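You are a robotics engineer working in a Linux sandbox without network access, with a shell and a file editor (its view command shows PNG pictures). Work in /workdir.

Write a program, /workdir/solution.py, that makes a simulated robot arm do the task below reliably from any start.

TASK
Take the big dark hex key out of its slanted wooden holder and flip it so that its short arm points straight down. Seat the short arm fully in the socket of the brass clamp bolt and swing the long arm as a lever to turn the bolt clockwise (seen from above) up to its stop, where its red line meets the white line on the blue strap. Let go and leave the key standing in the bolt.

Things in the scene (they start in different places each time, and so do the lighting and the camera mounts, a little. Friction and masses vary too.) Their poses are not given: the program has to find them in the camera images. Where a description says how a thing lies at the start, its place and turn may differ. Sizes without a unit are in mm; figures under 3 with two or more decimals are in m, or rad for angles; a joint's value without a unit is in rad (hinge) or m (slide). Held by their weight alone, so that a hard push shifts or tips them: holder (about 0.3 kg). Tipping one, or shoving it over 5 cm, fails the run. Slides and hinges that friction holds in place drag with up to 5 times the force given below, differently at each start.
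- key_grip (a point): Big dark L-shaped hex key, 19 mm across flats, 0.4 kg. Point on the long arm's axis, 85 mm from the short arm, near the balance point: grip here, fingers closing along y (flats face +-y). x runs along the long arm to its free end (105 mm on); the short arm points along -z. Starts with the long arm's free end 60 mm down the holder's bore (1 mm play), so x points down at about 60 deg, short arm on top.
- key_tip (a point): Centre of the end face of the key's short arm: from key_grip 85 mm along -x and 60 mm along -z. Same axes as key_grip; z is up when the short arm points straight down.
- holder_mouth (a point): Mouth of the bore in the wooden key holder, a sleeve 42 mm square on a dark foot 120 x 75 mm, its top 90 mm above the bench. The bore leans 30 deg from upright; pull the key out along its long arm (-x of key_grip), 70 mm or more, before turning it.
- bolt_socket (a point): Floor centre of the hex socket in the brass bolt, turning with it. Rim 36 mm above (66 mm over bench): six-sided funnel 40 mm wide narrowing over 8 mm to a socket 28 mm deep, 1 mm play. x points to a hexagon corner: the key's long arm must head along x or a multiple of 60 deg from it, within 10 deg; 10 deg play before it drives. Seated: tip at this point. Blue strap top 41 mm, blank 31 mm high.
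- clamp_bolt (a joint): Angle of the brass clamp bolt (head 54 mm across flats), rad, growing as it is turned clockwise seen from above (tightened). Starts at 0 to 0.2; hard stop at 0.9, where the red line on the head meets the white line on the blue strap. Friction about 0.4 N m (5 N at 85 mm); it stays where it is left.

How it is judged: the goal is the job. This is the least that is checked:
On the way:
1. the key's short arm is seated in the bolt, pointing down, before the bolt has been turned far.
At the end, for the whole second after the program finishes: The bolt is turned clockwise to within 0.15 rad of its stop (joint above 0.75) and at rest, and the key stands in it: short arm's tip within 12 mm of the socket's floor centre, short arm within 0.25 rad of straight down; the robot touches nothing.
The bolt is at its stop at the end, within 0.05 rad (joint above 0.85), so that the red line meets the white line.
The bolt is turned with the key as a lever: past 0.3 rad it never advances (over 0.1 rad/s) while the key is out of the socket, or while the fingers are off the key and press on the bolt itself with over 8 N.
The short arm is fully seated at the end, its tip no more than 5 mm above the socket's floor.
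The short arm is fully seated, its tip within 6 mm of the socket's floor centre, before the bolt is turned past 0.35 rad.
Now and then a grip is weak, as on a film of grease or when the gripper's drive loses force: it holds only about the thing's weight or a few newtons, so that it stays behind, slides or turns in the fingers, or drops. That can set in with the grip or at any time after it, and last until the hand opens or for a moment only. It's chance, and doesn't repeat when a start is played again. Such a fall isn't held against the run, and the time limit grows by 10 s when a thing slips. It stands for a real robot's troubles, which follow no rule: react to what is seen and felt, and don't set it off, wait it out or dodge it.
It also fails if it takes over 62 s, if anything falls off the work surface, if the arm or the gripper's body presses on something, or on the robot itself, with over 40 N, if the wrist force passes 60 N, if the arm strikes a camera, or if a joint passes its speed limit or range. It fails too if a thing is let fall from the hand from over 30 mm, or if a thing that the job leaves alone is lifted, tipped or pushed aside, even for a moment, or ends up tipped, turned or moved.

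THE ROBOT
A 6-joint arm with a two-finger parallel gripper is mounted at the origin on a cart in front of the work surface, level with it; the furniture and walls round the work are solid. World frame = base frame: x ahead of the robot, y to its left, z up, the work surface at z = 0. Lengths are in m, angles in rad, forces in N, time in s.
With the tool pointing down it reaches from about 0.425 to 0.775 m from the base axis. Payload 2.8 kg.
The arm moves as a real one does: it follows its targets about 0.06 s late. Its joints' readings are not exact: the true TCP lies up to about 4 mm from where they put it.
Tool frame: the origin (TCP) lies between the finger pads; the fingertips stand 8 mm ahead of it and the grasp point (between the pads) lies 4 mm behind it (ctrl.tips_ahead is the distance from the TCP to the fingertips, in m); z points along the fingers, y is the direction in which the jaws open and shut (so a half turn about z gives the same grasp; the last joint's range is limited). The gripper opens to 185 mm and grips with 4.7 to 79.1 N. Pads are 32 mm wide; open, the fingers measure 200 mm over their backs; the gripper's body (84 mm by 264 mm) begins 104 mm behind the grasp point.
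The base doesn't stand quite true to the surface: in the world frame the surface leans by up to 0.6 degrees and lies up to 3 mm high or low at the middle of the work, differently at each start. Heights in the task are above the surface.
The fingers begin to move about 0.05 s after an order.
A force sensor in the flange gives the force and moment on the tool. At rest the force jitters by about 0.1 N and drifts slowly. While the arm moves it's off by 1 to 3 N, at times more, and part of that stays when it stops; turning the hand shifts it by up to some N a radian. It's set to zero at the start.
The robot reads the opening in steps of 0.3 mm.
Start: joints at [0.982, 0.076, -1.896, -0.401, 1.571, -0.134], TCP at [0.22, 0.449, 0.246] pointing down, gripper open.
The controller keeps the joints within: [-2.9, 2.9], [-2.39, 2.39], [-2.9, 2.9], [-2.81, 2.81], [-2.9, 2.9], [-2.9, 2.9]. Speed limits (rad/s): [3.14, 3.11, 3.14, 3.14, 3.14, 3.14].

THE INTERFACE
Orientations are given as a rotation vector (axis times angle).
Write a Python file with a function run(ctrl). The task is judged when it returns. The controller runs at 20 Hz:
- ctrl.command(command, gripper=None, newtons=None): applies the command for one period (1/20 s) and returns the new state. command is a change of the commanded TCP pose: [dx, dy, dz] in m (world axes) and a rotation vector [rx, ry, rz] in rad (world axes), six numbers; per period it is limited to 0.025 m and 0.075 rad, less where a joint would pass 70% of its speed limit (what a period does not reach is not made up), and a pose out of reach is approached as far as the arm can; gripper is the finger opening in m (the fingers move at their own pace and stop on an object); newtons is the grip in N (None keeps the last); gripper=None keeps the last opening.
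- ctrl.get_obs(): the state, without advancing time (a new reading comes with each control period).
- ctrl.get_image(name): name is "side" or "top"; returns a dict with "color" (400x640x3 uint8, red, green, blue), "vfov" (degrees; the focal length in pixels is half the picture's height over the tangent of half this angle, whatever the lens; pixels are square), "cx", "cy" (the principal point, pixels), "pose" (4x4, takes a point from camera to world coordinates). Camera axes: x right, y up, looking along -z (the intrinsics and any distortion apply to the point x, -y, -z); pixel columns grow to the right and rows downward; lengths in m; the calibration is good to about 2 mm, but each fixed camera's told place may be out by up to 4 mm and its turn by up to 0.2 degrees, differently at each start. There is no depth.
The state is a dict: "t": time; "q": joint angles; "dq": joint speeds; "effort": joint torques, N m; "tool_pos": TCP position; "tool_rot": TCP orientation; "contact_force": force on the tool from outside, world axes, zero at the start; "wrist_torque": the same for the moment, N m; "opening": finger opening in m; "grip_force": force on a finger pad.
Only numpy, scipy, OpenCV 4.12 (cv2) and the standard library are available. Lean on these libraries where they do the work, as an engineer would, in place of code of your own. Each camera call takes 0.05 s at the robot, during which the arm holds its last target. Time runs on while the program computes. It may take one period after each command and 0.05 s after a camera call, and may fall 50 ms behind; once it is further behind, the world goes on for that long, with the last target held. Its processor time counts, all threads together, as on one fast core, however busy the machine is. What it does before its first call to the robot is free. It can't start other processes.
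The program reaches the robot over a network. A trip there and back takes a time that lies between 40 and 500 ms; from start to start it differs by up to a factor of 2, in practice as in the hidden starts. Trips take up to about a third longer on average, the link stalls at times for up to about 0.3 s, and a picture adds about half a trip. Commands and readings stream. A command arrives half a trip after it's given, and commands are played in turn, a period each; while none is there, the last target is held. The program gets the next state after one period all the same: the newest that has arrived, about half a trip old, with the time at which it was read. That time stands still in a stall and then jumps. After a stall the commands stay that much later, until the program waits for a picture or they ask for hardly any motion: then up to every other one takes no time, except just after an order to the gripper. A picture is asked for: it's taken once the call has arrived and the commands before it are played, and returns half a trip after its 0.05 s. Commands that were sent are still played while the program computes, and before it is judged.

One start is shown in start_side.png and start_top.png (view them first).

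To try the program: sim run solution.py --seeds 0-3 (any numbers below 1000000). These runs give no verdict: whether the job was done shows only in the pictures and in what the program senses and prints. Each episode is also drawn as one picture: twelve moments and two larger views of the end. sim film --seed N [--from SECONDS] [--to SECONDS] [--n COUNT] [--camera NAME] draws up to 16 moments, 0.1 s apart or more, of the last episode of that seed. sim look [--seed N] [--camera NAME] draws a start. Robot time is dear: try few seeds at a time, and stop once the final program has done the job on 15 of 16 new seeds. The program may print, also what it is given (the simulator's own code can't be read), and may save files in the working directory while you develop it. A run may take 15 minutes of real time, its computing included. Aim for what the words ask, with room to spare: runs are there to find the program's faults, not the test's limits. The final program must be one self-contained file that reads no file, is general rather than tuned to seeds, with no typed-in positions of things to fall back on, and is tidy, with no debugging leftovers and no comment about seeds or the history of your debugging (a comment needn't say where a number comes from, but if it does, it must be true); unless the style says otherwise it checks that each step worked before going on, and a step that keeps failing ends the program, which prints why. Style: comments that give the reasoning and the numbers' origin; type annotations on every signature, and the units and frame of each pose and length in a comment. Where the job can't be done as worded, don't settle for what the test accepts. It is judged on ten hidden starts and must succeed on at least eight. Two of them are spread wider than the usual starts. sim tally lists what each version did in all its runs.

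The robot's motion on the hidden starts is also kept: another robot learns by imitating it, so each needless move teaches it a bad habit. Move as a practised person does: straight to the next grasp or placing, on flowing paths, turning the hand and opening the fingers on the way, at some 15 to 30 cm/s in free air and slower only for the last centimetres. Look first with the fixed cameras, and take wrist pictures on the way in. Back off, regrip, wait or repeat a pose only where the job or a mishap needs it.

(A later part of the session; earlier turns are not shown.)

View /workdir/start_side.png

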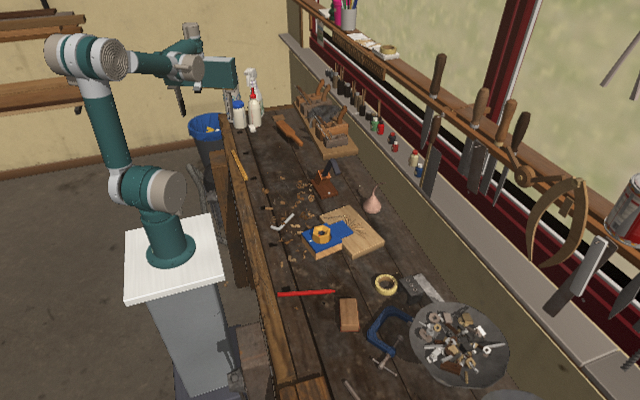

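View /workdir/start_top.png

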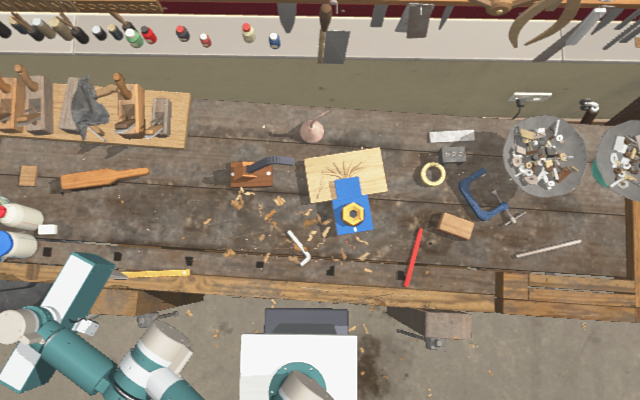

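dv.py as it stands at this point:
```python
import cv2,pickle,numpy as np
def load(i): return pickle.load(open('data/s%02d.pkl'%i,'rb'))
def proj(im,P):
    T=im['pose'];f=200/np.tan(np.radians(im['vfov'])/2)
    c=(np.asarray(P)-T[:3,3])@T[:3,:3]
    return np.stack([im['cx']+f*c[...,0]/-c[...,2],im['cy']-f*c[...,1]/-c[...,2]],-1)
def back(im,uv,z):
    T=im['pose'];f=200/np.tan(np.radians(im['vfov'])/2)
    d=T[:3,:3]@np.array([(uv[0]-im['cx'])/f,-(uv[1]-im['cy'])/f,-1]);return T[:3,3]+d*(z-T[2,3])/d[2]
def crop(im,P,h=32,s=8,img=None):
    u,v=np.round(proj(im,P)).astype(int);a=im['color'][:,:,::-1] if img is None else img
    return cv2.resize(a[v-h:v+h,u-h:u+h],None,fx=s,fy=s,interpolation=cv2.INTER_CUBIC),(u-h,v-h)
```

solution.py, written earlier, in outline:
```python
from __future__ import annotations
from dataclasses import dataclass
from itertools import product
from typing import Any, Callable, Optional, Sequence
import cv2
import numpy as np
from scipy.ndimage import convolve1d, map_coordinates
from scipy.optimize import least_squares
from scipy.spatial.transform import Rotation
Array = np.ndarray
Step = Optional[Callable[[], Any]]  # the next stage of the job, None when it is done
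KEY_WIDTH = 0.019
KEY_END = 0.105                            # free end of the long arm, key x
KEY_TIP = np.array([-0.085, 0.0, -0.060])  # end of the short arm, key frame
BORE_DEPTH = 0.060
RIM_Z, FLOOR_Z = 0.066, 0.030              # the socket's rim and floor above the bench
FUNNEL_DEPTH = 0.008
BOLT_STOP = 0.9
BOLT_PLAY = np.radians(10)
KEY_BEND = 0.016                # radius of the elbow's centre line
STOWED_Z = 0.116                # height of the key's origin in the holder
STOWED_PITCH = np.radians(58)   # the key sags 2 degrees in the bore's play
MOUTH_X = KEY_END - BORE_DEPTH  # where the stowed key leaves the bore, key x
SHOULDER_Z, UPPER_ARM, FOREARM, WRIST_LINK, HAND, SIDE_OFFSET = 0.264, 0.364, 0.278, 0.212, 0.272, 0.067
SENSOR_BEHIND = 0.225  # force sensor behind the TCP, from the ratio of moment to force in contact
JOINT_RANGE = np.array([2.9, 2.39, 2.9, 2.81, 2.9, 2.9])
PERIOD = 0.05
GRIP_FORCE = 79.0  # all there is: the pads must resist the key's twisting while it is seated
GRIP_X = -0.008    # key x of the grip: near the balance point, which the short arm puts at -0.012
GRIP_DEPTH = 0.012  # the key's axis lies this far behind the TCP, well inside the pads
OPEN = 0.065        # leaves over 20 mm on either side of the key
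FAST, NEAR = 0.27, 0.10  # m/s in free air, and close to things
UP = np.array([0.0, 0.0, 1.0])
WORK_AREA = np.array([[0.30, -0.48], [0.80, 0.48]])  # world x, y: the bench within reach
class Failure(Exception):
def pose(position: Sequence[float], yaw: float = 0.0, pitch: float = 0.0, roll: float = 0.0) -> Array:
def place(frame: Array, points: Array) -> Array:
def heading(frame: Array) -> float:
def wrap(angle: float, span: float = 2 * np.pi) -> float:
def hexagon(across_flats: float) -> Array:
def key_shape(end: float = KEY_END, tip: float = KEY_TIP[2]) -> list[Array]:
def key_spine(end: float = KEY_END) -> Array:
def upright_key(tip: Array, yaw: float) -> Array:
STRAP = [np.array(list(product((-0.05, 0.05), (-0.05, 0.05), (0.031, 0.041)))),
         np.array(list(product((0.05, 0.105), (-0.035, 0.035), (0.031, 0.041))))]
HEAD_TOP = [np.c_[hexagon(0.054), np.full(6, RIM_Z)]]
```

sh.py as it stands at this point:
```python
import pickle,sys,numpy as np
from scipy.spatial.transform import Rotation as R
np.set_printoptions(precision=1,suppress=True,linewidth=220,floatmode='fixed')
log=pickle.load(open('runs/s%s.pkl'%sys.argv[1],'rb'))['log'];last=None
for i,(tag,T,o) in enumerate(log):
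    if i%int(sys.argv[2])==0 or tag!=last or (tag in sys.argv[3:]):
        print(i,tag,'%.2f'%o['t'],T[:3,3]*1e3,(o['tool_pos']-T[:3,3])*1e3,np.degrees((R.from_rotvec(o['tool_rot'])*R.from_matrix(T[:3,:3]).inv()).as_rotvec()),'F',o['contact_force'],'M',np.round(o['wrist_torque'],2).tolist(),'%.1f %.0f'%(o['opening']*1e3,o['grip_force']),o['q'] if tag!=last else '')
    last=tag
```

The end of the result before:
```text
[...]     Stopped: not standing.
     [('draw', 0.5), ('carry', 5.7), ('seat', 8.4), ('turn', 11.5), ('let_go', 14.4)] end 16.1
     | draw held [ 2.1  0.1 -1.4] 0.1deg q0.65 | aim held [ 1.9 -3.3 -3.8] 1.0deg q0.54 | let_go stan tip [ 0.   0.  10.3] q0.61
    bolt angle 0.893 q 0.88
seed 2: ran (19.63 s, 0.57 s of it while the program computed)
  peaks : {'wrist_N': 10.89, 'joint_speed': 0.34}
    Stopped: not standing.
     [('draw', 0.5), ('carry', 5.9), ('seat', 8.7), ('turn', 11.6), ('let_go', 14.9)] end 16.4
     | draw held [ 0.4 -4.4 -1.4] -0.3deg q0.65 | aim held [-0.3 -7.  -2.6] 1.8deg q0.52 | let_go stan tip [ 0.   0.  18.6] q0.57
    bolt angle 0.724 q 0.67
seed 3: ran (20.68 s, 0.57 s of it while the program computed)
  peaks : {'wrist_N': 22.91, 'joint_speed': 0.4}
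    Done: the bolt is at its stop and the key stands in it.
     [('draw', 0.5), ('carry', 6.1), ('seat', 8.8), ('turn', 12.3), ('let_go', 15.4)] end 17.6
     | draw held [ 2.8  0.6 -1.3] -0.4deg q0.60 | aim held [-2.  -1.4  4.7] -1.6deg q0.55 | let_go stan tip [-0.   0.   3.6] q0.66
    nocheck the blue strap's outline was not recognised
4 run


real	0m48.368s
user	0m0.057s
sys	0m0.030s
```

```bash
cd /workdir; cat > vw.py <<'E'
import sys,pickle
from solution import *
from dv import crop
tiles=[]
for s in sys.argv[1].split(','):
    L=pickle.load(open('runs/s%s.pkl'%s,'rb'))
    for p in L['pics'][1:]:
        if len(sys.argv)>2 and p['tag'] not in sys.argv[2]: continue
        fits=p.get('fit',[]);k,q=max([f[1] for f in fits],key=lambda f:f[1]) if fits else (pose(L['job']['floor']),0)
        for c in('top','side'):
            v=View(p[c],L['job']['shifts'][c]);a,o=crop(p[c],place(k,[-.01,0,-.02]),48,5)
            for uv in v.project(place(k,v.outline(key_shape(),k)[0])): cv2.circle(a,tuple(np.round((uv-o+.5)*5-.5).astype(int).tolist()),1,(0,255,0),-1)
            cv2.putText(a,'%s %s %.2f'%(s,p['tag'],q),(5,20),0,.7,(255,255,255),2);tiles.append(cv2.resize(a,(480,480)))
tiles+=[tiles[0]*0]*(-len(tiles)%4)
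cv2.imwrite('z.png',cv2.vconcat([cv2.hconcat(tiles[i:i+4]) for i in range(0,len(tiles),4)]))
E
python3 vw.py 0,1,2,3 aim,let_go; python3 sh.py 2 2 | grep -E "seat|turn|let_go"; python3 sh.py 1 3 | grep -E "seat|turn|let_go"
```

View /workdir/z.png

```text
143 seat 8.65 [505.9 248.6 132.6] [0.5 0.3 1.2] [ 0.1  0.0 -0.0] F [ 0.5  0.9 -3.6] M [-0.84, -0.45, 0.01] 18.7 78 [ 0.1  0.4 -1.8 -0.5  2.0 -2.0]
144 seat 8.69 [505.9 248.6 132.6] [0.5 0.4 1.2] [ 0.1  0.0 -0.0] F [ 0.0  0.8 -3.6] M [-0.85, -0.44, 0.01] 18.7 78 
146 seat 8.80 [505.8 248.6 132.0] [0.5 0.4 1.7] [ 0.0 -0.0 -0.0] F [ 0.3  0.8 -3.5] M [-0.87, -0.44, 0.01] 18.7 78 
148 seat 8.90 [505.2 248.4 129.0] [0.9 1.3 3.9] [-0.1 -0.2  0.1] F [ 0.9  1.3 -2.7] M [-0.85, -0.45, -0.0] 18.7 78 
150 seat 9.01 [504.2 248.2 123.8] [0.3 2.8 4.8] [-0.2 -0.3  0.2] F [-0.8  2.1 -2.2] M [-0.79, -0.45, 0.0] 18.7 78 
152 seat 9.11 [503.3 248.0 118.6] [-0.4  2.5  3.4] [-0.2 -0.1  0.2] F [-0.1  1.3 -3.4] M [-0.91, -0.48, 0.01] 18.7 78 
154 seat 9.20 [502.8 247.9 115.9] [-0.8  1.5  1.2] [-0.1  0.1  0.1] F [ 0.5  1.5 -5.1] M [-0.96, -0.5, 0.02] 18.7 78 
156 seat 9.31 [502.7 247.9 115.4] [-0.6  0.8 -0.2] [0.1 0.2 0.0] F [ 0.5  1.3 -3.9] M [-0.96, -0.5, 0.02] 18.7 78 
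158 seat 9.41 [502.7 247.9 114.2] [0.3 0.7 1.5] [0.1 0.0 0.0] F [-0.0  1.7 -2.9] M [-0.9, -0.49, 0.02] 18.7 78 
160 seat 9.50 [502.7 247.9 113.0] [0.6 0.6 2.2] [ 0.1 -0.0  0.0] F [ 0.2  1.1 -3.4] M [-0.9, -0.49, 0.01] 18.7 78 
162 seat 9.60 [502.6 247.9 111.7] [0.3 0.5 1.8] [0.1 0.0 0.0] F [ 0.1  0.8 -3.4] M [-0.93, -0.48, 0.01] 18.7 78 
164 seat 9.62 [502.6 247.9 110.5] [0.3 0.5 2.7] [0.1 0.0 0.0] F [-0.2  1.3 -3.3] M [-0.93, -0.49, 0.02] 18.7 78 
166 seat 9.80 [502.6 247.9 109.3] [0.1 0.4 2.3] [0.1 0.1 0.0] F [ 0.1  1.3 -3.1] M [-0.93, -0.47, 0.03] 18.7 78 
168 seat 9.89 [502.5 247.9 108.1] [0.6 0.5 3.2] [ 0.1 -0.0 -0.0] F [ 0.2  1.5 -3.4] M [-0.91, -0.5, -0.0] 18.7 78 
170 seat 10.00 [502.5 247.9 107.4] [0.4 0.4 2.3] [ 0.1  0.0 -0.0] F [-0.0  1.3 -2.7] M [-0.93, -0.51, 0.01] 18.7 78 
172 seat 10.10 [502.5 247.9 106.2] [0.6 0.4 2.4] [ 0.1 -0.0 -0.0] F [ 0.6  0.7 -1.5] M [-1.06, -0.51, 0.02] 18.7 78 
174 seat 10.20 [502.5 247.9 105.0] [0.7 0.2 2.4] [ 0.1 -0.0 -0.0] F [ 1.4 -0.8 -2.7] M [-1.37, -0.87, -0.02] 18.7 78 
176 seat 10.31 [502.5 247.9 102.6] [0.7 0.2 3.4] [ 0.1 -0.0 -0.0] F [ 2.1 -0.6 -2.8] M [-1.35, -0.89, -0.01] 18.7 78 
178 seat 10.41 [502.6 247.7 100.2] [0.6 0.3 3.7] [ 0.1 -0.0 -0.0] F [ 1.9 -0.5 -2.3] M [-1.37, -0.98, -0.03] 18.7 78 
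180 seat 10.50 [502.6 247.7  97.8] [0.5 0.4 3.6] [ 0.1  0.0 -0.0] F [ 2.2 -0.6 -2.6] M [-1.41, -1.12, -0.04] 18.7 78 
182 seat 10.60 [502.7 247.5  95.4] [0.4 0.5 3.6] [ 0.1  0.0 -0.0] F [ 2.6 -0.7 -2.5] M [-1.4, -1.16, -0.05] 18.7 78 
184 seat 10.70 [502.8 247.4  93.0] [0.2 0.6 3.5] [0.1 0.0 0.0] F [ 3.7  0.5 -2.5] M [-1.41, -1.16, -0.04] 18.7 78 
186 seat 10.80 [503.0 247.4  90.6] [0.1 0.5 3.5] [ 0.1  0.0 -0.0] F [ 2.3  0.1 -2.1] M [-1.18, -1.06, -0.04] 18.7 78 
188 seat 10.91 [503.1 247.3  88.1] [0.0 0.6 3.2] [ 0.1  0.1 -0.0] F [ 2.2  0.1 -2.6] M [-1.08, -0.98, -0.05] 18.7 78 
190 seat 11.00 [503.2 247.2  85.7] [-0.0  0.6  3.4] [ 0.1  0.1 -0.0] F [ 2.0  0.7 -2.8] M [-1.0, -0.91, -0.04] 18.7 78 
192 seat 11.10 [503.3 247.2  83.3] [-0.1  0.7  3.4] [0.1 0.1 0.0] F [ 1.1  1.6 -2.6] M [-0.9, -0.82, -0.04] 18.7 78 
194 seat 11.20 [503.4 247.2  82.7] [-0.1  0.7  1.6] [0.1 0.1 0.0] F [ 1.4  2.4 -2.1] M [-0.76, -0.77, -0.03] 18.7 78 
196 seat 11.31 [503.4 247.2  81.5] [-0.1  0.7  1.1] [0.1 0.1 0.0] F [ 0.8  2.3 -1.9] M [-0.67, -0.68, -0.04] 18.7 78 
198 seat 11.41 [503.5 247.3  80.3] [0.0 0.7 1.4] [0.1 0.1 0.0] F [-0.9  3.6  0.5] M [-0.28, -0.23, -0.02] 18.7 78 
200 seat 11.51 [503.4 247.4  79.1] [0.4 0.9 2.0] [0.2 0.0 0.0] F [-4.0  4.3  4.8] M [0.03, 0.6, 0.04] 18.7 78 
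202 turn 11.61 [503.3 247.5  78.8] [0.9 1.1 1.9] [ 0.3 -0.1 -0.0] F [-4.9  6.2  8.2] M [0.52, 0.82, 0.06] 18.7 79 [ 0.1  0.5 -1.9 -0.7  2.0 -2.0]
204 turn 11.69 [504.1 248.3  78.8] [0.2 0.4 1.9] [ 0.3 -0.1  0.8] F [-6.3  4.9  7.9] M [0.23, 1.19, 0.12] 18.7 79 
206 turn 11.81 [506.4 249.8  78.9] [-0.5 -0.2  2.0] [ 0.2 -0.2  1.5] F [-3.0  3.6  4.9] M [-0.11, 0.45, 0.11] 18.7 79 
208 turn 11.89 [510.0 251.7  79.0] [-1.8 -0.7  2.0] [ 0.2 -0.2  2.4] F [-2.4  2.1  3.1] M [-0.44, 0.2, 0.09] 18.7 79 
210 turn 12.00 [513.8 253.3  79.0] [-1.8 -0.3  1.8] [ 0.1 -0.2  2.3] F [-1.8  2.0  4.3] M [-0.48, 0.17, 0.1] 18.7 79 
212 turn 12.10 [517.6 254.7  79.0] [-2.0 -0.2  1.7] [ 0.1 -0.2  2.3] F [-2.0  3.3  2.5] M [-0.51, 0.17, 0.21] 18.7 79 
214 turn 12.20 [521.5 255.9  79.0] [-2.3 -0.0  1.4] [ 0.1 -0.2  2.3] F [-2.0  2.3  2.1] M [-0.59, 0.35, 0.69] 18.7 79 
216 turn 12.30 [525.5 257.0  79.0] [-2.7  0.1  1.2] [ 0.1 -0.2  2.4] F [-2.2  1.9  3.2] M [-0.74, 0.39, 1.1] 18.7 79 
218 turn 12.40 [529.8 257.8  79.0] [-2.9  0.3  1.2] [ 0.1 -0.2  2.4] F [-3.4  1.9  4.1] M [-0.86, 0.62, 1.11] 18.7 79 
220 turn 12.50 [534.0 258.5  79.1] [-3.0  0.5  1.2] [ 0.1 -0.2  2.4] F [-3.8 -0.6  3.9] M [-0.89, 0.94, 1.15] 18.7 79 
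222 turn 12.60 [538.3 258.8  79.1] [-3.0  0.7  1.2] [ 0.1 -0.2  2.4] F [-5.8 -0.2  4.0] M [-0.92, 1.16, 1.17] 18.7 79 
224 turn 12.70 [542.5 259.0  79.1] [-3.1  1.0  1.1] [ 0.1 -0.1  2.4] F [-4.6 -3.3  4.5] M [-1.67, 1.06, 1.15] 18.7 79 
226 turn 12.80 [546.7 258.8  79.1] [-3.1  1.3  1.2] [ 0.2 -0.1  2.3] F [-4.9 -0.1  4.1] M [-1.36, 1.21, 1.15] 18.7 79 
228 turn 12.90 [550.9 258.4  79.2] [-3.2  1.5  1.3] [ 0.3 -0.1  2.3] F [-6.0  1.3  3.5] M [-0.99, 1.36, 1.18] 18.7 79 
230 turn 13.01 [555.1 257.9  79.2] [-2.6  1.6  1.5] [ 0.4 -0.1  2.1] F [-5.1  4.0  2.7] M [-0.44, 1.32, 1.19] 18.7 79 
232 turn 13.10 [559.2 257.3  79.2] [-2.9  1.7  1.6] [ 0.4 -0.1  2.3] F [-4.9  6.4  3.5] M [0.06, 1.45, 1.2] 18.7 79 
234 turn 13.20 [563.4 256.5  79.2] [-2.7  1.6  1.8] [ 0.5 -0.1  2.2] F [-5.2  7.1  2.5] M [0.36, 1.45, 1.2] 18.7 79 
236 turn 13.29 [567.4 255.6  79.2] [-3.0  1.6  1.7] [ 0.5 -0.1  2.5] F [-5.6  7.8  4.0] M [0.27, 1.66, 1.24] 18.7 79 
238 turn 13.40 [571.4 254.5  79.3] [-2.6  1.5  1.7] [ 0.5 -0.1  2.2] F [-5.9  5.5  3.7] M [0.15, 1.67, 1.23] 18.7 79 
240 turn 13.50 [575.2 253.2  79.3] [-2.4  1.5  1.6] [ 0.4 -0.1  2.1] F [-6.3  5.2  4.4] M [0.09, 1.8, 1.24] 18.7 79 
242 turn 13.61 [578.2 251.9  79.3] [-1.6  1.3  1.5] [ 0.4 -0.1  1.6] F [-7.2  3.8  5.3] M [0.1, 1.92, 1.25] 18.7 79 
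244 turn 13.70 [580.5 250.8  79.3] [-1.3  1.3  1.5] [ 0.4 -0.1  1.4] F [-7.2  3.7  5.0] M [0.08, 1.98, 1.23] 18.7 79 
246 turn 13.80 [582.4 249.9  79.4] [-1.0  1.2  1.5] [ 0.4 -0.1  1.2] F [-6.7  4.2  4.8] M [0.11, 1.93, 1.23] 18.7 79 
248 turn 13.91 [583.8 249.1  79.4] [-0.6  1.0  1.5] [ 0.4 -0.1  0.9] F [-6.3  5.0  4.5] M [0.15, 1.88, 1.22] 18.7 79 
250 turn 14.01 [585.0 248.4  79.4] [-0.4  0.9  1.5] [ 0.4 -0.1  0.7] F [-6.8  4.4  3.8] M [0.18, 1.85, 1.21] 18.7 79 
252 turn 14.11 [585.8 247.9  79.5] [-0.2  0.8  1.5] [ 0.4 -0.1  0.6] F [-5.1  5.0  3.9] M [0.16, 1.81, 1.21] 18.7 79 
254 turn 14.21 [586.6 247.4  79.5] [-0.2  0.8  1.5] [ 0.4 -0.1  0.6] F [-5.8  5.1  3.4] M [0.18, 1.78, 1.21] 18.7 79 
256 turn 14.30 [587.4 247.0  79.5] [-0.3  0.8  1.4] [ 0.4 -0.1  0.6] F [-5.4  5.7  3.4] M [0.18, 1.82, 1.22] 18.7 79 
258 turn 14.40 [588.2 246.5  79.5] [-0.3  0.8  1.4] [ 0.4 -0.1  0.6] F [-5.6  4.7  3.2] M [0.16, 1.85, 1.21] 18.7 79 
260 turn 14.50 [589.0 246.0  79.5] [-0.3  0.9  1.4] [ 0.4 -0.1  0.6] F [-5.9  4.5  3.2] M [0.18, 1.87, 1.21] 18.7 79 
262 turn 14.61 [589.7 245.5  79.5] [-0.2  0.9  1.4] [ 0.4 -0.1  0.6] F [-6.9  5.4  3.6] M [0.15, 2.14, 1.43] 18.7 79 
264 turn 14.71 [590.5 244.9  79.6] [-0.4  1.2  1.2] [ 0.4 -0.1  0.7] F [-6.9  5.4  3.0] M [0.23, 2.14, 1.81] 18.7 79 
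266 turn 14.81 [591.3 244.3  79.6] [-0.7  1.5  1.2] [ 0.4 -0.1  0.7] F [-7.7  5.3  2.2] M [0.26, 2.09, 2.23] 18.7 79 
267 let_go 14.86 [591.7 244.0  79.6] [-0.9  1.7  1.1] [ 0.4 -0.1  0.8] F [-8.4  5.4  2.6] M [0.26, 2.19, 2.47] 18.7 79 [ 0.1  0.8 -2.1 -1.6  1.9 -0.8]
268 let_go 14.90 [591.6 244.1  79.6] [-0.5  1.5  1.0] [ 0.4 -0.1  0.6] F [-8.4  5.1  3.0] M [0.27, 2.23, 2.64] 18.7 79 
270 let_go 15.01 [589.7 245.3  79.6] [1.4 0.2 1.0] [ 0.4 -0.1 -0.7] F [-6.8  5.5  5.6] M [0.55, 1.76, 2.43] 18.7 79 
272 let_go 15.11 [587.3 246.8  79.6] [ 2.6 -0.3  0.6] [ 0.3 -0.3 -1.1] F [-3.4  2.5  9.1] M [0.07, 0.88, 0.83] 18.7 79 
274 let_go 15.21 [586.6 247.2  79.7] [1.7 0.2 0.7] [ 0.1 -0.3 -0.2] F [0.0 0.8 4.2] M [-0.59, 0.62, 0.26] 18.7 79 
276 let_go 15.31 [586.6 247.2  79.7] [ 0.6  0.2 -0.4] [ 0.1 -0.1 -0.1] F [-0.2 -0.4 -0.1] M [-0.55, 0.39, 0.02] 28.9 0 
278 let_go 15.39 [586.6 247.2  79.7] [ 0.0  0.1 -1.0] [ 0.0 -0.0 -0.0] F [-0.4 -0.5 -0.2] M [-0.58, 0.46, 0.05] 43.6 0 
280 let_go 15.50 [586.6 247.2  80.0] [ 0.1  0.2 -0.6] [ 0.1 -0.0 -0.0] F [-0.3 -0.1  0.6] M [-0.55, 0.35, 0.0] 61.1 0 
282 let_go 15.61 [586.6 247.2  84.8] [-0.1  0.2 -4.2] [ 0.1  0.0 -0.0] F [-0.3 -0.6 -0.4] M [-0.58, 0.35, -0.01] 64.5 0 
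284 let_go 15.70 [586.6 247.2  98.0] [ -0.5   0.2 -11.9] [ 0.0  0.2 -0.0] F [ 0.0 -0.6 -1.1] M [-0.59, 0.37, -0.01] 65.1 0 
286 let_go 15.80 [586.6 247.2 115.5] [ -0.9   0.1 -14.9] [ 0.0  0.2 -0.0] F [0.3 0.6 0.3] M [-0.55, 0.34, -0.01] 65.1 0 
288 let_go 15.90 [586.6 247.2 130.7] [ -2.2  -0.1 -12.3] [ 0.0  0.2 -0.0] F [ 0.3  0.5 -0.2] M [-0.53, 0.37, -0.0] 65.1 0 
290 let_go 16.00 [586.6 247.2 138.4] [-2.0 -0.1 -4.7] [ 0.1  0.1 -0.0] F [-0.8 -2.0  0.7] M [-0.5, 0.33, -0.01] 65.1 0 
138 seat 8.39 [429.9 217.1 132.5] [0.6 0.2 1.3] [ 0.1 -0.0 -0.0] F [ 3.4  4.0 -5.1] M [-0.89, -0.58, -0.08] 18.7 79 [ 0.1  0.3 -2.0 -0.5  2.0 -2.1]
141 seat 8.53 [429.7 217.0 132.0] [0.7 0.3 1.8] [ 0.1 -0.0 -0.0] F [ 3.1  4.0 -4.8] M [-0.9, -0.56, -0.06] 18.7 79 
144 seat 8.68 [428.5 216.4 126.6] [1.6 1.2 5.7] [-0.1 -0.2  0.0] F [ 3.5  4.2 -4.9] M [-0.88, -0.58, -0.08] 18.7 79 
147 seat 8.83 [426.9 215.5 119.2] [0.8 2.7 6.2] [-0.1 -0.2  0.2] F [ 3.5  4.2 -4.8] M [-0.86, -0.58, -0.08] 18.7 79 
150 seat 8.99 [426.3 215.2 116.7] [-1.1  1.6  0.7] [0.0 0.2 0.2] F [ 3.1  4.5 -6.6] M [-0.98, -0.59, -0.06] 18.7 79 
153 seat 9.14 [426.3 215.2 115.4] [-0.3  0.9  1.4] [0.1 0.1 0.1] F [ 3.2  4.4 -5.5] M [-0.95, -0.57, -0.06] 18.7 79 
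156 seat 9.29 [426.3 215.2 113.5] [0.6 0.6 2.4] [ 0.1 -0.0  0.0] F [ 3.2  5.4 -5.3] M [-0.92, -0.6, -0.07] 18.7 79 
159 seat 9.44 [426.3 215.3 111.6] [0.2 0.4 2.0] [0.1 0.0 0.0] F [ 3.0  4.4 -5.2] M [-0.93, -0.59, -0.07] 18.7 79 
162 seat 9.59 [426.3 215.3 109.8] [0.3 0.4 2.0] [ 0.1  0.0 -0.0] F [ 3.3  4.7 -4.9] M [-0.92, -0.6, -0.08] 18.7 79 
165 seat 9.74 [426.3 215.3 107.9] [0.5 0.4 2.1] [ 0.1  0.0 -0.0] F [ 4.2  4.7 -3.2] M [-0.83, -0.74, -0.08] 18.7 79 
168 seat 9.88 [426.3 215.4 106.1] [1.1 0.6 2.8] [ 0.2 -0.1 -0.0] F [ 4.1  5.2 -0.8] M [-0.57, -0.82, -0.12] 18.7 79 
171 seat 10.03 [426.4 215.4 103.2] [1.3 0.6 3.5] [ 0.2 -0.1 -0.0] F [ 7.9  5.3 -4.5] M [-0.55, -1.77, -0.2] 18.7 79 
174 seat 10.18 [426.7 215.5  99.6] [1.0 0.5 3.9] [ 0.2 -0.1  0.0] F [ 8.6  6.5 -3.3] M [-0.41, -1.87, -0.25] 18.7 79 
177 seat 10.34 [427.1 215.7  96.0] [0.7 0.4 3.5] [ 0.2 -0.1  0.0] F [ 8.3  6.0 -4.3] M [-0.37, -1.73, -0.22] 18.7 79 
180 seat 10.49 [427.6 215.8  92.4] [0.4 0.2 3.3] [ 0.2 -0.0  0.0] F [ 7.7  6.6 -4.3] M [-0.34, -1.61, -0.22] 18.7 79 
183 seat 10.63 [428.0 216.0  88.8] [0.1 0.1 3.2] [0.2 0.0 0.0] F [ 6.8  6.4 -5.3] M [-0.37, -1.4, -0.2] 18.7 79 
186 seat 10.79 [428.3 216.2  85.2] [-0.0 -0.1  2.9] [ 0.1  0.1 -0.0] F [ 5.4  6.9 -4.4] M [-0.33, -1.11, -0.17] 18.7 79 
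189 seat 10.94 [428.5 216.4  84.0] [-0.2 -0.3  1.2] [ 0.1  0.2 -0.1] F [ 5.0  7.4 -4.6] M [-0.22, -0.97, -0.17] 18.7 79 
192 seat 11.08 [428.7 216.7  82.1] [ 0.0 -0.5  1.9] [ 0.1  0.1 -0.1] F [ 2.6  7.6 -4.1] M [-0.18, -0.51, -0.13] 18.7 79 
195 seat 11.24 [428.7 216.9  80.3] [ 0.2 -0.4  1.7] [ 0.1  0.1 -0.1] F [ 3.0  4.6 -5.5] M [-0.89, -0.56, -0.07] 18.7 79 
198 seat 11.39 [428.7 217.0  78.5] [0.5 0.1 2.2] [ 0.1  0.0 -0.1] F [-2.0  4.5  5.4] M [-0.6, 1.06, 0.02] 18.7 79 
200 turn 11.49 [428.5 217.1  77.9] [0.9 0.6 2.1] [ 0.1 -0.0 -0.1] F [-7.0  5.5 14.4] M [-0.0, 2.48, 0.1] 18.7 79 [ 0.1  0.4 -2.1 -0.7  2.0 -2.1]
201 turn 11.54 [428.7 217.3  78.0] [0.8 0.6 1.8] [ 0.1 -0.1  0.2] F [-6.6  6.1 14.8] M [0.1, 2.26, 0.1] 18.7 79 
204 turn 11.69 [431.1 219.4  78.3] [-0.7 -1.0  1.7] [ 0.0 -0.1  1.9] F [-3.2  3.7  6.6] M [-0.65, 1.11, 0.11] 18.7 79 
207 turn 11.84 [436.0 222.4  78.4] [-2.2 -1.3  1.5] [-0.2 -0.2  3.0] F [ 1.3 -0.3  3.8] M [-1.54, -0.06, 0.04] 18.7 79 
210 turn 11.99 [441.3 224.8  78.5] [-2.5 -1.0  1.3] [-0.3 -0.2  3.1] F [ 3.9 -3.0  2.0] M [-2.08, -0.44, 0.08] 18.7 79 
213 turn 12.13 [447.0 226.6  78.5] [-3.3 -0.7  1.2] [-0.3 -0.2  3.4] F [-0.7 -2.8  4.8] M [-2.05, 0.6, 1.09] 18.7 79 
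216 turn 12.28 [452.9 228.2  78.6] [-3.7 -0.2  1.2] [-0.2 -0.3  3.4] F [ 0.3 -2.4  4.1] M [-1.92, 0.31, 1.08] 18.7 79 
219 turn 12.44 [459.1 229.3  78.7] [-3.7  0.5  1.2] [-0.2 -0.3  3.2] F [ 0.0 -2.7  4.6] M [-1.84, 0.43, 1.09] 18.7 79 
222 turn 12.59 [465.3 229.9  78.8] [-3.9  1.1  1.2] [-0.2 -0.2  3.2] F [-0.4 -0.4  4.4] M [-1.71, 0.64, 1.09] 18.7 79 
225 turn 12.74 [471.5 230.1  78.9] [-4.1  1.6  1.2] [-0.2 -0.2  3.2] F [-2.2 -2.2  5.2] M [-1.61, 0.73, 1.09] 18.7 79 
228 turn 12.89 [477.7 229.8  79.0] [-4.2  2.3  1.2] [-0.1 -0.2  3.2] F [-0.2 -4.1  2.5] M [-2.32, 0.65, 1.08] 18.7 79 
231 turn 13.04 [484.0 228.9  79.0] [-4.4  2.9  1.3] [ 0.0 -0.2  3.2] F [-1.9 -2.6  3.3] M [-2.06, 0.74, 1.08] 18.7 79 
234 turn 13.19 [489.1 227.7  79.0] [-3.6  3.5  1.3] [ 0.1 -0.2  2.6] F [-3.1 -0.7  3.9] M [-1.5, 0.94, 1.11] 18.7 79 
237 turn 13.34 [492.8 226.7  79.1] [-2.7  3.7  1.4] [ 0.2 -0.2  1.9] F [-2.5  0.7  3.7] M [-1.03, 1.14, 1.11] 18.7 79 
240 turn 13.49 [495.3 225.8  79.2] [-2.1  3.8  1.5] [ 0.3 -0.1  1.5] F [-4.1  2.6  3.5] M [-0.61, 1.19, 1.13] 18.7 79 
243 turn 13.64 [497.1 225.2  79.3] [-1.6  3.8  1.6] [ 0.3 -0.1  1.1] F [-3.3  4.4  2.3] M [-0.2, 1.17, 1.14] 18.7 79 
246 turn 13.79 [498.5 224.7  79.3] [-1.4  3.8  1.7] [ 0.4 -0.1  1.0] F [-3.0  5.6  1.6] M [0.02, 1.17, 1.15] 18.7 79 
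249 turn 13.94 [499.8 224.2  79.3] [-1.4  3.8  1.8] [ 0.4 -0.1  0.9] F [-3.9  6.6  1.3] M [0.23, 1.23, 1.17] 18.7 79 
252 turn 14.08 [501.2 223.8  79.3] [-1.4  3.8  1.8] [ 0.4 -0.1  1.0] F [-3.9  7.3  2.4] M [0.44, 1.32, 1.19] 18.7 79 
255 turn 14.23 [502.4 223.4  79.4] [-1.5  3.8  1.8] [ 0.5 -0.1  1.0] F [-6.3  8.0  3.8] M [0.68, 1.8, 1.68] 18.7 79 
258 let_go 14.39 [503.8 222.9  79.4] [-1.9  4.0  1.6] [ 0.5 -0.1  1.0] F [-9.1  6.7  4.1] M [0.53, 2.23, 2.47] 18.7 79 [ 0.1  0.6 -2.3 -1.6  2.0 -1.1]
261 let_go 14.53 [501.3 223.7  79.5] [1.1 3.1 1.4] [ 0.5 -0.1 -0.7] F [-8.3  6.3  5.2] M [0.51, 1.9, 2.72] 18.7 79 
264 let_go 14.69 [497.7 224.8  79.6] [2.3 2.9 1.2] [ 0.4 -0.3 -1.1] F [4.2 8.3 9.0] M [1.47, -0.5, 0.46] 18.7 79 
267 let_go 14.84 [497.7 224.8  79.6] [-0.3  2.8  0.8] [ 0.2 -0.1  0.0] F [ 0.1  0.5 -1.1] M [-0.57, 0.27, 0.03] 23.9 0 
270 let_go 14.99 [497.7 224.8  79.6] [-0.9  2.2 -0.3] [0.2 0.1 0.1] F [ 0.6 -0.5 -1.2] M [-0.63, 0.19, -0.01] 49.7 0 
273 let_go 15.13 [497.7 224.8  81.4] [-0.7  1.2 -2.2] [0.1 0.1 0.0] F [ 0.3 -1.0 -1.2] M [-0.63, 0.2, -0.0] 64.2 0 
276 let_go 15.29 [497.7 224.8  97.9] [ -2.2   0.4 -15.1] [ 0.1  0.4 -0.0] F [-0.1 -0.2 -3.9] M [-0.69, 0.2, -0.01] 65.1 0 
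279 let_go 15.44 [497.7 224.8 123.8] [ -3.1   0.1 -20.2] [ 0.1  0.5 -0.0] F [ 0.5 -1.4 -1.6] M [-0.65, 0.22, -0.0] 65.1 0 
282 let_go 15.53 [497.7 224.8 138.3] [ -1.9   0.3 -16.7] [ 0.1  0.2 -0.0] F [-0.1  0.1 -1.3] M [-0.6, 0.2, -0.01] 65.1 0
```

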